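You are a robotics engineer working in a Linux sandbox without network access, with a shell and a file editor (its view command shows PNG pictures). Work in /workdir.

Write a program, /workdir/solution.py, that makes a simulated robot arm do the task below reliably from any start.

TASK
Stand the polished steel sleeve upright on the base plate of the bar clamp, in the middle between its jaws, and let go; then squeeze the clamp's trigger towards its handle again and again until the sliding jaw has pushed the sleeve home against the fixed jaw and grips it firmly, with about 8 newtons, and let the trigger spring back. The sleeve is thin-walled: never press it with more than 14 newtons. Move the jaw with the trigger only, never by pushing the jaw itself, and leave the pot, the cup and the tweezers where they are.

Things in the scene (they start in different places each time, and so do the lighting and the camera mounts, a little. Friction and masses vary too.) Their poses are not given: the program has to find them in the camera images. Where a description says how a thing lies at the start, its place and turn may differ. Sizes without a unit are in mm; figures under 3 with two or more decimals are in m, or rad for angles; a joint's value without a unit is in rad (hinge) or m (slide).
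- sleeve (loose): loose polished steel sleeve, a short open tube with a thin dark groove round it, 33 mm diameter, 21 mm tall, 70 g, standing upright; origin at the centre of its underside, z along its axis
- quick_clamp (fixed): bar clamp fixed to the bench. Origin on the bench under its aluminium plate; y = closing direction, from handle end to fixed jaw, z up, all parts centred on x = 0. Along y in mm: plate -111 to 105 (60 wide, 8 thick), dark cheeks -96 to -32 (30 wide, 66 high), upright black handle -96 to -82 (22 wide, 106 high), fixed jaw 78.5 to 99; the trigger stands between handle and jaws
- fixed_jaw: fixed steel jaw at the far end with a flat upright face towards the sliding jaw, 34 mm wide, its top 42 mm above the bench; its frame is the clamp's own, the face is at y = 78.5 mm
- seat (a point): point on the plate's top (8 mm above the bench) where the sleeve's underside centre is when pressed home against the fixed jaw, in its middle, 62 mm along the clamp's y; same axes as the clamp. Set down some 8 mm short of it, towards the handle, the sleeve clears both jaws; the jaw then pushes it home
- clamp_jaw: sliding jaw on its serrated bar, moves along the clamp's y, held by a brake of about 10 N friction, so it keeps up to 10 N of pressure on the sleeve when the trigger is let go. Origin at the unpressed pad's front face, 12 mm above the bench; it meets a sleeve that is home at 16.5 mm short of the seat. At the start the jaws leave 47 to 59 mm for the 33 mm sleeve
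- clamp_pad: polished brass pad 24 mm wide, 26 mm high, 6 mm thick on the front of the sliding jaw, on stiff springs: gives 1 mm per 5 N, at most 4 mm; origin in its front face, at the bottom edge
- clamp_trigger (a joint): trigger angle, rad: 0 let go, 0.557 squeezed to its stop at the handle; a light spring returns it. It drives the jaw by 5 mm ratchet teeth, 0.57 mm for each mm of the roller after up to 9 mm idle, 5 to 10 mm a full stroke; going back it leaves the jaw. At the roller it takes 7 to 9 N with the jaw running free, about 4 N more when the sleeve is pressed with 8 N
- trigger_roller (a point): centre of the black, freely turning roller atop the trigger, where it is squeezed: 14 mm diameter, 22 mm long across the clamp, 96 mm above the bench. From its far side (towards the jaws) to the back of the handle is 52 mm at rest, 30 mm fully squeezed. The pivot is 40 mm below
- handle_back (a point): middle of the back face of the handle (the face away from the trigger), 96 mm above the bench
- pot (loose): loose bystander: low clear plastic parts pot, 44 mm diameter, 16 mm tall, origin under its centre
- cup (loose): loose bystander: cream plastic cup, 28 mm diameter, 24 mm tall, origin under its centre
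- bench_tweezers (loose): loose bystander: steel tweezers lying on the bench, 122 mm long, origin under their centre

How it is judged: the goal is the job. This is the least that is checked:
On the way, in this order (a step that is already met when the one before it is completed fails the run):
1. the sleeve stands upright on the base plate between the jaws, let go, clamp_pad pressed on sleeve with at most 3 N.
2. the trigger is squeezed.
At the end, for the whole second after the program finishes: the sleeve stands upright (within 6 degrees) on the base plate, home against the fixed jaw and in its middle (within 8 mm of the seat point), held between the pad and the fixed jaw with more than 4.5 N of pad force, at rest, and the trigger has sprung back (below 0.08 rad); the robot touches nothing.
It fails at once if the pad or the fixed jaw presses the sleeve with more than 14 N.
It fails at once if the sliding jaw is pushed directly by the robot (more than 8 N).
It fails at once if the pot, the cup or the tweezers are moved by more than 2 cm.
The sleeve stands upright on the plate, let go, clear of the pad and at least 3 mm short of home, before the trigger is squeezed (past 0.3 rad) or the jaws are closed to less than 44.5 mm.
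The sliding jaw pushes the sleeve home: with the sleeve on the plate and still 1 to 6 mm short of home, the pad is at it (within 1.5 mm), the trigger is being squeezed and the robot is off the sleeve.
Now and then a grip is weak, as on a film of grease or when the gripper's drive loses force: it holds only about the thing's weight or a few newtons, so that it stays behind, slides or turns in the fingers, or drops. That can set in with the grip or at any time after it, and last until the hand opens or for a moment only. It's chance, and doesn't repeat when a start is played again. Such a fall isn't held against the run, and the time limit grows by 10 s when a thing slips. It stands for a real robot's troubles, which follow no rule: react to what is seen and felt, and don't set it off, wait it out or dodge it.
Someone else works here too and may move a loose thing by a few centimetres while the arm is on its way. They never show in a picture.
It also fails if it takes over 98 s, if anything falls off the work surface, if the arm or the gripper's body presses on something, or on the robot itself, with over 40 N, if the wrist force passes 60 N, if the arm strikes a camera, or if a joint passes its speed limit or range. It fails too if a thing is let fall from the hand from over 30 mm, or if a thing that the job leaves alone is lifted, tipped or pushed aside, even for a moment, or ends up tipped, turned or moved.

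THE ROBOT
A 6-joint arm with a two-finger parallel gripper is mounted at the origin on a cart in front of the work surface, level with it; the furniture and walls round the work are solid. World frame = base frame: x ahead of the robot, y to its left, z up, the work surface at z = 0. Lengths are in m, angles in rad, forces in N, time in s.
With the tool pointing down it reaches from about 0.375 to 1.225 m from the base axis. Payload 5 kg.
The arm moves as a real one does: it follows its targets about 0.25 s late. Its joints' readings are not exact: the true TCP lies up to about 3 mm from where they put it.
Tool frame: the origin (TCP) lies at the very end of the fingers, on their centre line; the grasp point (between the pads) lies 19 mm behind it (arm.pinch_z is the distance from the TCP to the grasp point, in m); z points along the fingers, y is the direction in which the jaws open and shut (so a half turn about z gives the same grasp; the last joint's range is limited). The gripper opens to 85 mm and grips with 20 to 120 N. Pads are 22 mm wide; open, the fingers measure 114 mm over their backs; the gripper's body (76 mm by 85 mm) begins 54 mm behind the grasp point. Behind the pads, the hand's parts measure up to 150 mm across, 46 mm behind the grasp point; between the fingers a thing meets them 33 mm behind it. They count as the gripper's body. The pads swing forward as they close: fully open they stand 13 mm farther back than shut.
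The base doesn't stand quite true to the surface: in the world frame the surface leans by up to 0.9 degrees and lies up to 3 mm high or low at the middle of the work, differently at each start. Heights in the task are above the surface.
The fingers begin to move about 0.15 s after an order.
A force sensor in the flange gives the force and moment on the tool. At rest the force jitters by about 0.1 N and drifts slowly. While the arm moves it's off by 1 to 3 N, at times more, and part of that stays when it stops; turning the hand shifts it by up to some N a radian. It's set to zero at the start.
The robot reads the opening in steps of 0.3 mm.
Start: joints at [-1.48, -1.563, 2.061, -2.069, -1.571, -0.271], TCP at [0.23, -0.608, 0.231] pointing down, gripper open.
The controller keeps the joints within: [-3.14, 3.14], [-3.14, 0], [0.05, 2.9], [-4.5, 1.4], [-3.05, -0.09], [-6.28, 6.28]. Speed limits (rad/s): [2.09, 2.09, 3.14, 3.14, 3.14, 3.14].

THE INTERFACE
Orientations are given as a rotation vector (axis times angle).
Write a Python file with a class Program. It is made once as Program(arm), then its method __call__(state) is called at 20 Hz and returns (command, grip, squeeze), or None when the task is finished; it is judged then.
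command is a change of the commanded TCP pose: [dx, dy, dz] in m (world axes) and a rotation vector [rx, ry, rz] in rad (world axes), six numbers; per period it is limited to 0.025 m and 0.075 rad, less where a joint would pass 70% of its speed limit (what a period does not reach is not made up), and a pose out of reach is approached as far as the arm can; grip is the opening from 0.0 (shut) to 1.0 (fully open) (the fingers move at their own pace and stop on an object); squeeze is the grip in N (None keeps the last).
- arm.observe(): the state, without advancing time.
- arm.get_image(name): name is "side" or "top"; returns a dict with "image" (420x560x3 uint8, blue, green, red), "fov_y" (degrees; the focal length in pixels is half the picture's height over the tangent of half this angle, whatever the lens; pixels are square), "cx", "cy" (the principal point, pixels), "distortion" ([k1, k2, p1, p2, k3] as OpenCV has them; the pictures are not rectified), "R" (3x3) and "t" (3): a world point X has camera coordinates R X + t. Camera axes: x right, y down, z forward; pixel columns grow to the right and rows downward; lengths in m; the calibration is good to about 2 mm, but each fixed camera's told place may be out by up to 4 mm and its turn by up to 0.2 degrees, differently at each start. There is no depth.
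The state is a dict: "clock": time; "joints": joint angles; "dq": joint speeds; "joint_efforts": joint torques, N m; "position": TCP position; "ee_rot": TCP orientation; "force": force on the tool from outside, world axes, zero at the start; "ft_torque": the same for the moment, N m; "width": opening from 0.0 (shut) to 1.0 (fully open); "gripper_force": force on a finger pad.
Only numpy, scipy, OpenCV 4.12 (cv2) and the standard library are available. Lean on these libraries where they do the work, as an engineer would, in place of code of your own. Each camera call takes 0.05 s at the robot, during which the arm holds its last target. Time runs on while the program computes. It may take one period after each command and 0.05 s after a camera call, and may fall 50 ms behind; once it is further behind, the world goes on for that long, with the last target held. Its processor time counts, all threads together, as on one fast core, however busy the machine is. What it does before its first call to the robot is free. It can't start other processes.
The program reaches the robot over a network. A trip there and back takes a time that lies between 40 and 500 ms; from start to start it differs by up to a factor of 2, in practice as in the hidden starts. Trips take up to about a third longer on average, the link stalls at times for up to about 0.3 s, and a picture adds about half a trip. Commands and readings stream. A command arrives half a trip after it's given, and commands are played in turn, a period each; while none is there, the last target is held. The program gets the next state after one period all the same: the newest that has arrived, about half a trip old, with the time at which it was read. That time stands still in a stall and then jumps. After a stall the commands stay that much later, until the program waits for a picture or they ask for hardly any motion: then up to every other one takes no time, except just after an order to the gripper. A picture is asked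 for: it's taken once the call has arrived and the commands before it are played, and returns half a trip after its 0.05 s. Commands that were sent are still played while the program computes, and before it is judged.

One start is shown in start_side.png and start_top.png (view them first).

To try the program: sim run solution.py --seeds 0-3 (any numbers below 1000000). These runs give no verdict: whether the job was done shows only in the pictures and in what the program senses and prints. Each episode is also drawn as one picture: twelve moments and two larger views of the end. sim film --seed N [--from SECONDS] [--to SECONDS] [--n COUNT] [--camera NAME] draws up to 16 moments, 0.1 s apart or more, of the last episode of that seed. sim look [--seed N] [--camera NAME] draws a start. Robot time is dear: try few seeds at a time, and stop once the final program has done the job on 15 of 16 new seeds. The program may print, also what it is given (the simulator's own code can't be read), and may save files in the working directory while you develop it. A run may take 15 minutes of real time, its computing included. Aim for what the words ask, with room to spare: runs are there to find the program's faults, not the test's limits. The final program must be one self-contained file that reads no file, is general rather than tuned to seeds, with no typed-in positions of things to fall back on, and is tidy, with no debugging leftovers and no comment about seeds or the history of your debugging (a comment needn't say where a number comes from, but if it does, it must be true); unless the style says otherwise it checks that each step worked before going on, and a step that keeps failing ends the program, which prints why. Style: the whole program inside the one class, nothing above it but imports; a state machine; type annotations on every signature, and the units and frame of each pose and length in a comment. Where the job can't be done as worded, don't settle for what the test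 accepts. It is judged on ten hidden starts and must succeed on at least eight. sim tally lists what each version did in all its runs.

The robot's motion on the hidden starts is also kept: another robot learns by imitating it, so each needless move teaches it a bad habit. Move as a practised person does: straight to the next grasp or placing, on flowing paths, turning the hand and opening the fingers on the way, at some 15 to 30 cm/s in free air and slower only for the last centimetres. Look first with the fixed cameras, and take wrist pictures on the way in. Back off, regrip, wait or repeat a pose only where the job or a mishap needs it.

View /workdir/start_side.png

View /workdir/start_top.png

```bash
cd /workdir; ls -la; sim --help; sim run --help; sim look --help; sim film --help; python3 -c "import cv2,scipy,numpy;print(cv2.__version__,scipy.__version__,numpy.__version__)"; nproc
```

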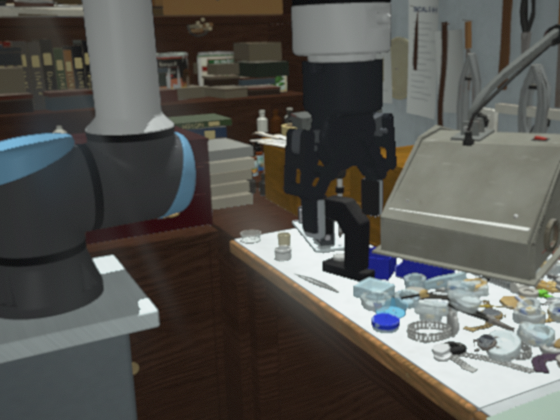

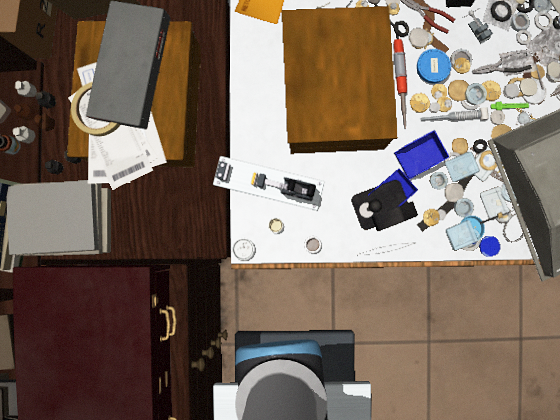

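```text
total 716
drwxr-xr-x  3 agent agent   4096 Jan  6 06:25 .
drwxr-xr-x 23 root  root    4096 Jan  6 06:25 ..
drwxr-xr-x  2 agent agent   4096 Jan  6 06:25 pics
-rw-r--r--  1 agent agent 305316 Jan  1  1970 start_side.png
-rw-r--r--  1 agent agent 413512 Jan  1  1970 start_top.png
usage: sim [-h] {run,look,film,tally} ...

positional arguments:
  {run,look,film,tally}

options:
  -h, --help            show this help message and exit
usage: sim run [-h] [--seeds SEEDS] [--film] program

positional arguments:
  program

options:
  -h, --help     show this help message and exit
  --seeds SEEDS
  --film
usage: sim look [-h] [--seed SEED] [--camera CAMERA]

options:
  -h, --help       show this help message and exit
  --seed SEED
  --camera CAMERA
usage: sim film [-h] [--seed SEED] [--from START] [--to STOP] [--n N]
                [--camera CAMERA]

options:
  -h, --help       show this help message and exit
  --seed SEED
  --from START
  --to STOP
  --n N
  --camera CAMERA
4.12.0 1.16.1 2.3.5
4
```

```bash
cd /workdir; for s in 0 1 2; do sim look --seed $s; done; ls pics; sim tally
```

```text
picture: /workdir/pics/look_1.png
picture: /workdir/pics/look_2.png
picture: /workdir/pics/look_3.png
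look_1.png
look_2.png
look_3.png
no runs yet
```

View /workdir/pics/look_1.png

```bash
cd /workdir; python3 -c "
import cv2
for f in ['pics/look_1.png','start_top.png']: print(cv2.imread(f).shape)
a=cv2.imread('start_top.png')[130:280,190:430]
cv2.imwrite('z.png',cv2.resize(a,None,fx=6,fy=6,interpolation=cv2.INTER_CUBIC))"
```

View /workdir/z.png

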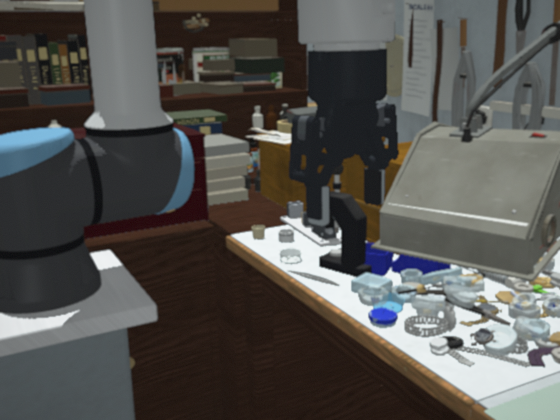

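```text
(420, 560, 3)
(420, 560, 3)
```

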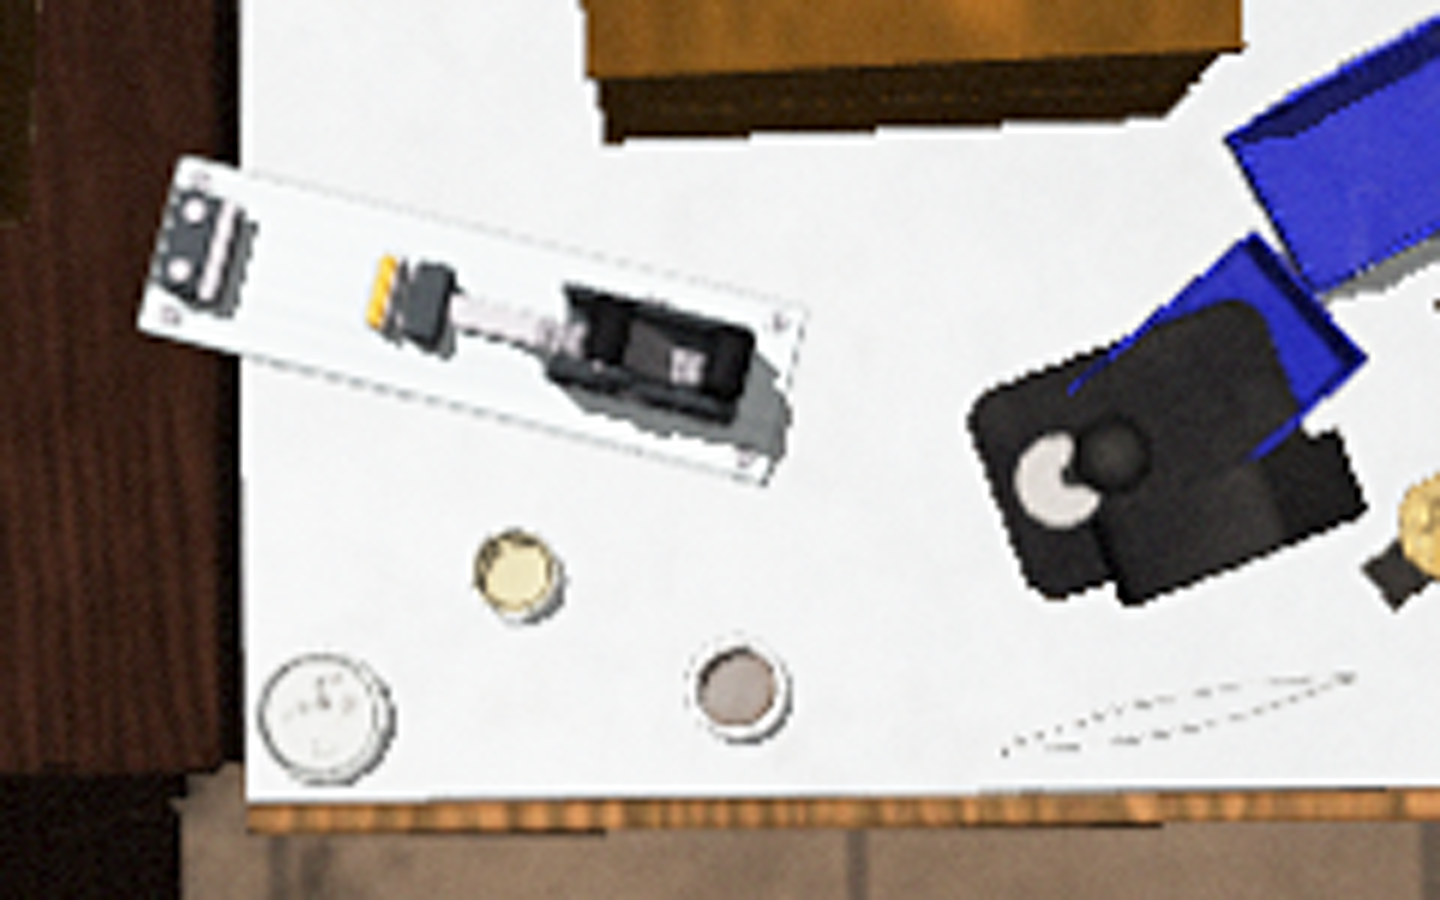

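```bash
cd /workdir; mkdir -p data dev; cat > dev/cap.py <<'E'
import numpy as np, pickle, time, os
class Program:
    def __init__(self, arm):
        self.arm=arm
        self.n=0
    def __call__(self,s):
        d={'s':s}
        for c in ('top','side'):
            d[c]=self.arm.get_image(c)
        d['s2']=self.arm.observe()
        k=len([f for f in os.listdir('/workdir/data') if f.startswith('cap')])
        pickle.dump(d,open('/workdir/data/cap_%d_%d.pkl'%(k,os.getpid()),'wb'))
        print(k,os.getpid(),s, d['s2']['clock'], self.arm.pinch_z, [a for a in dir(self.arm) if a[0]!='_'])
        for c in ('top','side'):
            print({k:v for k,v in d[c].items() if k!='image'})
        return None
E
time sim run dev/cap.py --seeds 0-2; ls data pics
time (for s in $(seq 0 15); do f=$(sim look --seed $s --camera top | awk '{print $2}'); cp $f data/look_top_$s.png; done)
python3 -c "
import cv2,numpy as np
ims=[cv2.resize(cv2.imread(f'data/look_top_{s}.png')[120:280,190:430],None,fx=2,fy=2,interpolation=cv2.INTER_CUBIC) for s in range(16)]
cv2.imwrite('z.png',np.vstack([np.hstack(ims[i*4:i*4+4]) for i in range(4)]))"
```

View /workdir/z.png

```text
seed 0: ran (1.61 s)
  peaks (forces smoothed over 0.04 s; joint_speed as a share of its limit): {'wrist_N': 0.03, 'joint_speed': 0.0}
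  printed:
    0 956 {'clock': 0.0, 'joints': array([-1.48002541, -1.56331413,  2.06124892, -2.06879023, -1.57080015,
           -0.27106674]), 'dq': array([ 1.02440108e-03, -7.20267680e-04, -2.45791188e-03, -1.00512011e-03,
           -1.85517958e-03, -7.45963792e-05]), 'joint_efforts': array([-2.63165351e-01, -4.11489884e+01, -4.16895132e+01, -4.16885844e+00,
           -8.29675535e-03,  1.19602029e-02]), 'position': array([ 0.23005141, -0.607917  ,  0.23132341]), 'ee_rot': array([ 2.58485716e+00, -1.78544595e+00,  5.48554076e-05]), 'force': array([0., 0., 0.]), 'ft_torque': array([-5.61362173e-05, -7.89854512e-04,  4.77791209e-04]), 'gripper_force': 0.0, 'width': 1.0016861826697891} 0.275 0.0187 ['PlanningError', 'get_image', 'observe', 'pinch_z']
    {'fov_y': 33.25398104153385, 'cx': 289.74494712862764, 'cy': 219.92777379879604, 'distortion': array([-0.22447842,  0.        ,  0.        ,  0.        ,  0.        ]), 'R': array([[ 0.00411065, -0.9999692 , -0.00668604],
           [-0.99858428, -0.00375019, -0.05306016],
           [ 0.05303345,  0.00689468, -0.99856893]]), 't': array([0.00396566, 0.50687695, 1.37482287])}
    {'fov_y': 35.55733637783797, 'cx': 298.3559009537651, 'cy': 202.6429740662667, 'distortion': array([0.05072636, 0.        , 0.        , 0.        , 0.        ]), 'R': array([[ 0.87786532, -0.47822785, -0.02550674],
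           [-0.14215578, -0.20935015, -0.96745245],
           [ 0.45732287,  0.85291889, -0.25176409]]), 't': array([-0.43693193,  0.15173288,  1.13090415])}
seed 1: ran (1.66 s)
  peaks (forces smoothed over 0.04 s; joint_speed as a share of its limit): {'wrist_N': 0.03, 'joint_speed': 0.0}
  printed:
    2 955 {'clock': 0.0, 'joints': array([-1.47999444, -1.56328562,  2.06120566, -2.0688212 , -1.57079136,
           -0.27098455]), 'dq': array([-0.00071493,  0.00016848, -0.00221608,  0.00018001,  0.00190158,
            0.00213391]), 'joint_efforts': array([ 5.52795675e-01, -4.17851801e+01, -4.14952341e+01, -4.14813066e+00,
            5.11682061e-02,  2.77083654e-02]), 'position': array([ 0.23007593, -0.60794426,  0.23133617]), 'ee_rot': array([ 2.58478719e+00, -1.78549539e+00,  1.11480548e-04]), 'force': array([0., 0., 0.]), 'ft_torque': array([0.00915486, 0.00610289, 0.00344965]), 'gripper_force': 0.0, 'width': 1.0016861826697891} 0.3167 0.0187 ['PlanningError', 'get_image', 'observe', 'pinch_z']
    {'fov_y': 33.25398104153385, 'cx': 289.74494712862764, 'cy': 219.92777379879604, 'distortion': array([-0.22447842,  0.        ,  0.        ,  0.        ,  0.        ]), 'R': array([[-0.01928802, -0.99977871,  0.00839681],
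           [-0.999684  ,  0.01914942, -0.01628486],
           [ 0.01612047, -0.00870826, -0.99983213]]), 't': array([-0.00520918,  0.47504605,  1.38702136])}
    {'fov_y': 35.55733637783797, 'cx': 298.3559009537651, 'cy': 202.6429740662667, 'distortion': array([0.05072636, 0.        , 0.        , 0.        , 0.        ]), 'R': array([[ 0.88296665, -0.46898963, -0.02046005],
           [-0.15654624, -0.2530802 , -0.9546956 ],
           [ 0.4425643 ,  0.84616732, -0.29687994]]), 't': array([-0.44324963,  0.13666363,  1.13375149])}
seed 2: ran (1.66 s)
  peaks (forces smoothed over 0.04 s; joint_speed as a share of its limit): {'wrist_N': 0.04, 'joint_speed': 0.0}
  printed:
    1 958 {'clock': 0.0, 'joints': array([-1.47995279, -1.56328457,  2.06122554, -2.06879309, -1.57082514,
           -0.27095974]), 'dq': array([-0.00066696, -0.00095059,  0.00173463,  0.00033666,  0.00128359,
           -0.00189852]), 'joint_efforts': array([-4.53003691e-01, -4.10839812e+01, -4.17291572e+01, -4.17304733e+00,
           -1.20649046e-02, -2.13344414e-02]), 'position': array([ 0.23008975, -0.60791636,  0.23131978]), 'ee_rot': array([ 2.58481540e+00, -1.78548273e+00,  2.13916690e-05]), 'force': array([0., 0., 0.]), 'ft_torque': array([-0.00014054,  0.00133   ,  0.00100295]), 'gripper_force': 0.0, 'width': 1.0016861826697891} 0.3167 0.0187 ['PlanningError', 'get_image', 'observe', 'pinch_z']
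    {'fov_y': 33.25398104153385, 'cx': 289.74494712862764, 'cy': 219.92777379879604, 'distortion': array([-0.22447842,  0.        ,  0.        ,  0.        ,  0.        ]), 'R': array([[-0.02909803, -0.99947435, -0.01429462],
           [-0.99818885,  0.02980796, -0.05225422],
           [ 0.05265285,  0.01274824, -0.9985315 ]]), 't': array([0.0076892 , 0.49006448, 1.39618549])}
    {'fov_y': 35.55733637783797, 'cx': 298.3559009537651, 'cy': 202.6429740662667, 'distortion': array([0.05072636, 0.        , 0.        , 0.        , 0.        ]), 'R': array([[ 0.88544663, -0.46423883, -0.02160023],
           [-0.13369116, -0.20992607, -0.9685338 ],
           [ 0.44509654,  0.86047275, -0.24794296]]), 't': array([-0.44090653,  0.16486053,  1.13166787])}
3 run
data:
cap_0_956.pkl
cap_1_958.pkl
cap_2_955.pkl

pics:
look_1.png
look_2.png
look_3.png

real	0m17.513s
user	0m0.075s
sys	0m0.013s

real	2m45.868s
user	0m1.176s
sys	0m0.488s
```

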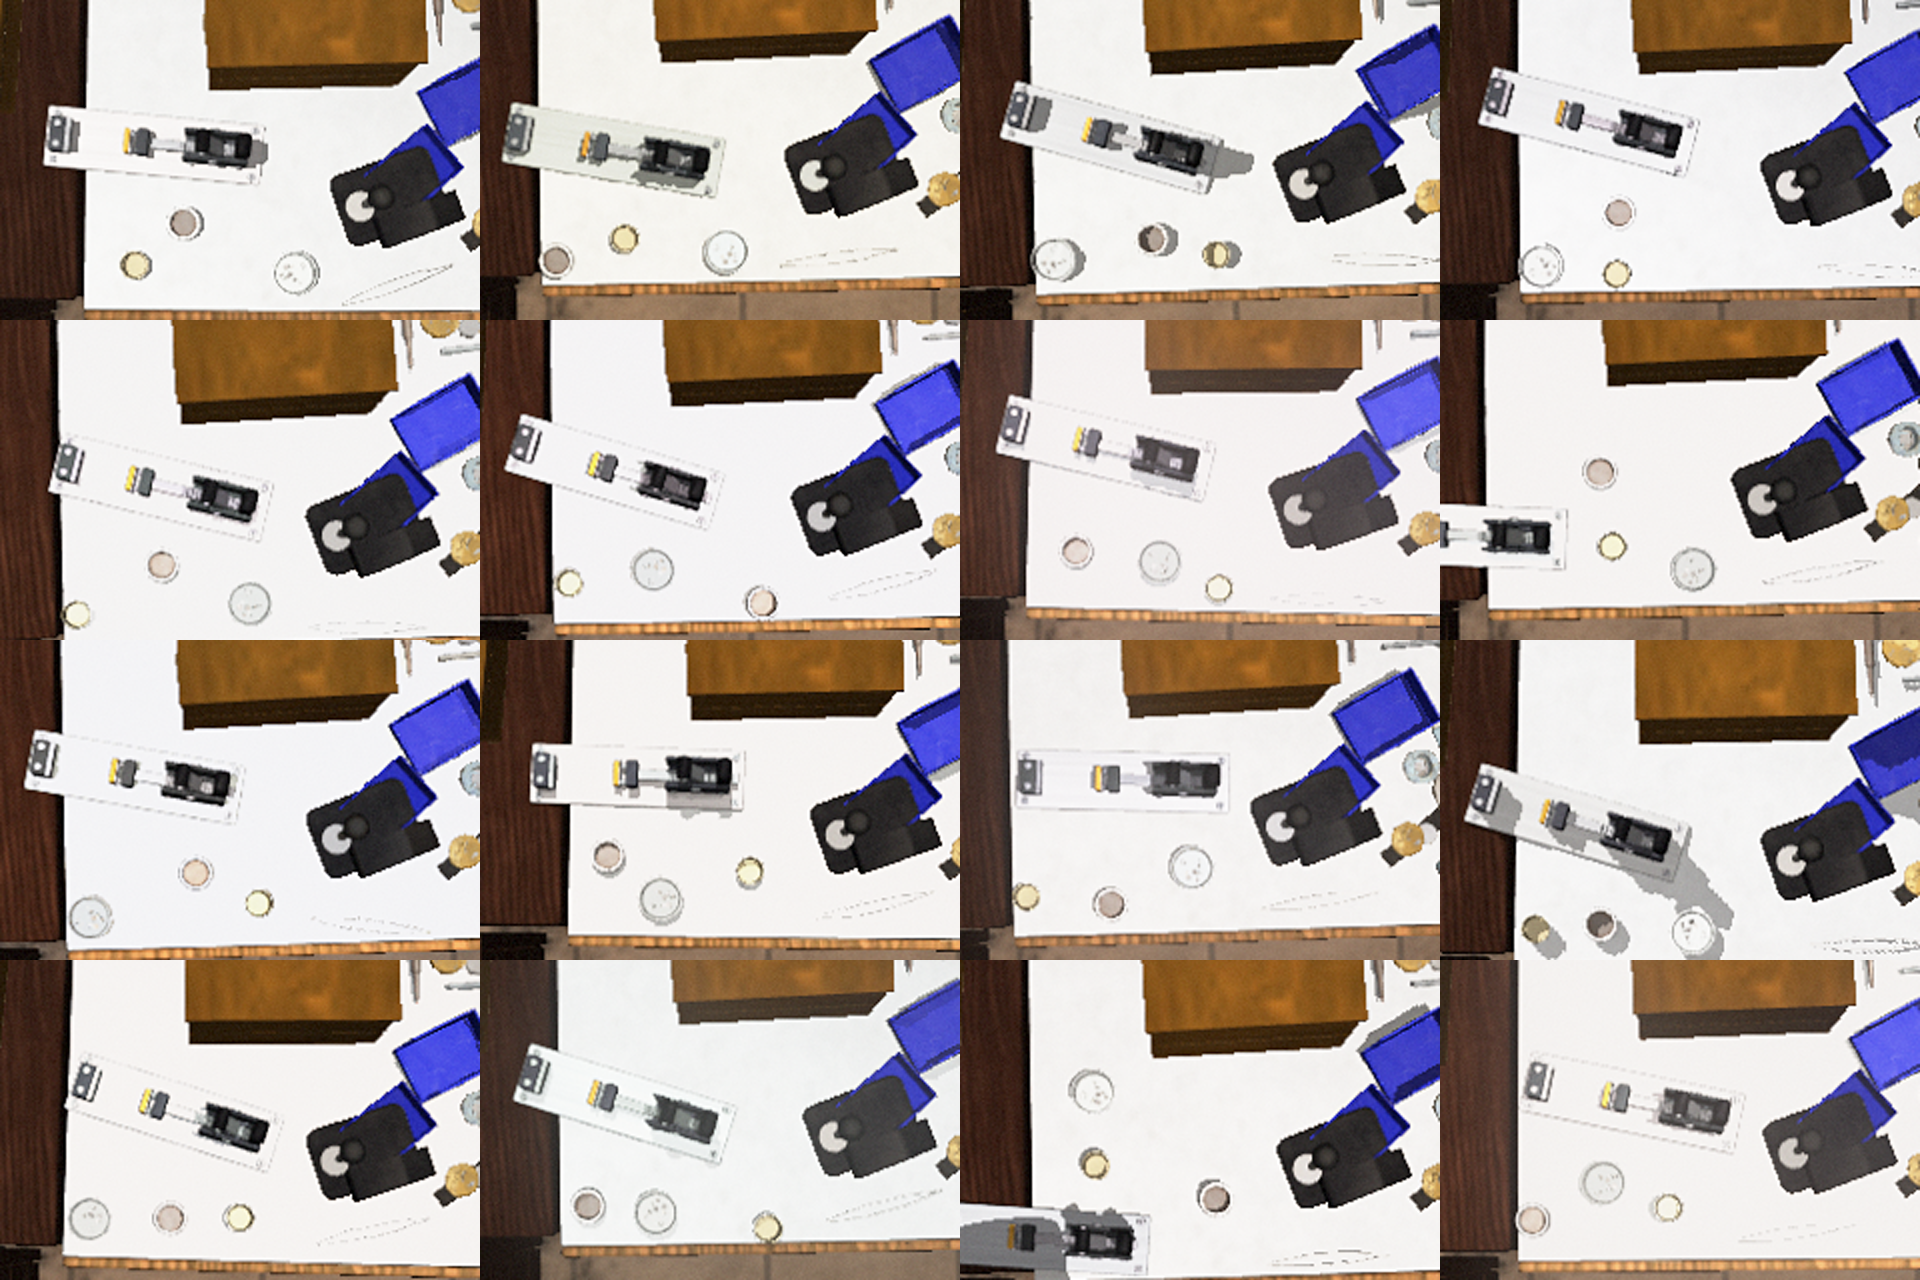

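```bash
cd /workdir; rm data/cap_*; cat > dev/cap.py <<'E'
import numpy as np, pickle, os
class Program:
    def __init__(self, arm):
        self.arm=arm
    def __call__(self,s):
        d={c:self.arm.get_image(c) for c in ('top','side')}
        name='/workdir/data/tmp_%08x.pkl'%(int(abs(d['top']['t'][0])*1e10))
        pickle.dump(d,open(name,'wb'))
        print(name, self.arm.observe()['clock'])
        return None
E
sim run dev/cap.py --seeds 0-23 > o.txt; python3 - <<'E'
import re,os
for m in re.finditer(r'seed (\d+): ran \((.*?)\).*?(/workdir/data/tmp_\w+.pkl) (\S+)',open('o.txt').read(),re.S):
    os.rename(m[3],f'data/cap_{m[1]}.pkl'); print(m[1],m[2],m[4])
E
python3 -c "
import cv2,numpy as np,pickle
D=[pickle.load(open(f'data/cap_{s}.pkl','rb')) for s in range(24)]
ims=[cv2.resize(D[s]['top']['image'][120:290,120:400],None,fx=3,fy=3,interpolation=cv2.INTER_CUBIC) for s in (7,14,16,17,18,19,20,21)]
cv2.imwrite('z.png',np.vstack([np.hstack(ims[i*2:i*2+2]) for i in range(4)]))
ims=[cv2.resize(D[s]['side']['image'][170:300,200:420],None,fx=4,fy=4,interpolation=cv2.INTER_CUBIC) for s in (0,2,7,14,16,17)]
cv2.imwrite('z2.png',np.vstack([np.hstack(ims[i*2:i*2+2]) for i in range(3)]))"
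```

View /workdir/z.png

View /workdir/z2.png

```text
0 1.61 s 0.275
1 1.66 s 0.3167
2 1.66 s 0.3167
3 1.57 s 0.25
4 1.65 s 0.3083
5 1.69 s 0.3417
6 1.72 s 0.3667
7 1.57 s 0.2417
8 1.72 s 0.3667
9 1.71 s 0.3583
10 1.67 s 0.325
11 1.67 s 0.325
12 1.57 s 0.25
13 1.7 s 0.35
14 1.57 s 0.2417
15 1.61 s 0.275
16 1.66 s 0.3167
17 1.59 s 0.2583
18 1.62 s 0.2917
19 1.67 s 0.325
20 1.68 s 0.3333
21 1.71 s 0.3583
22 1.71 s 0.3583
23 1.63 s 0.3
```

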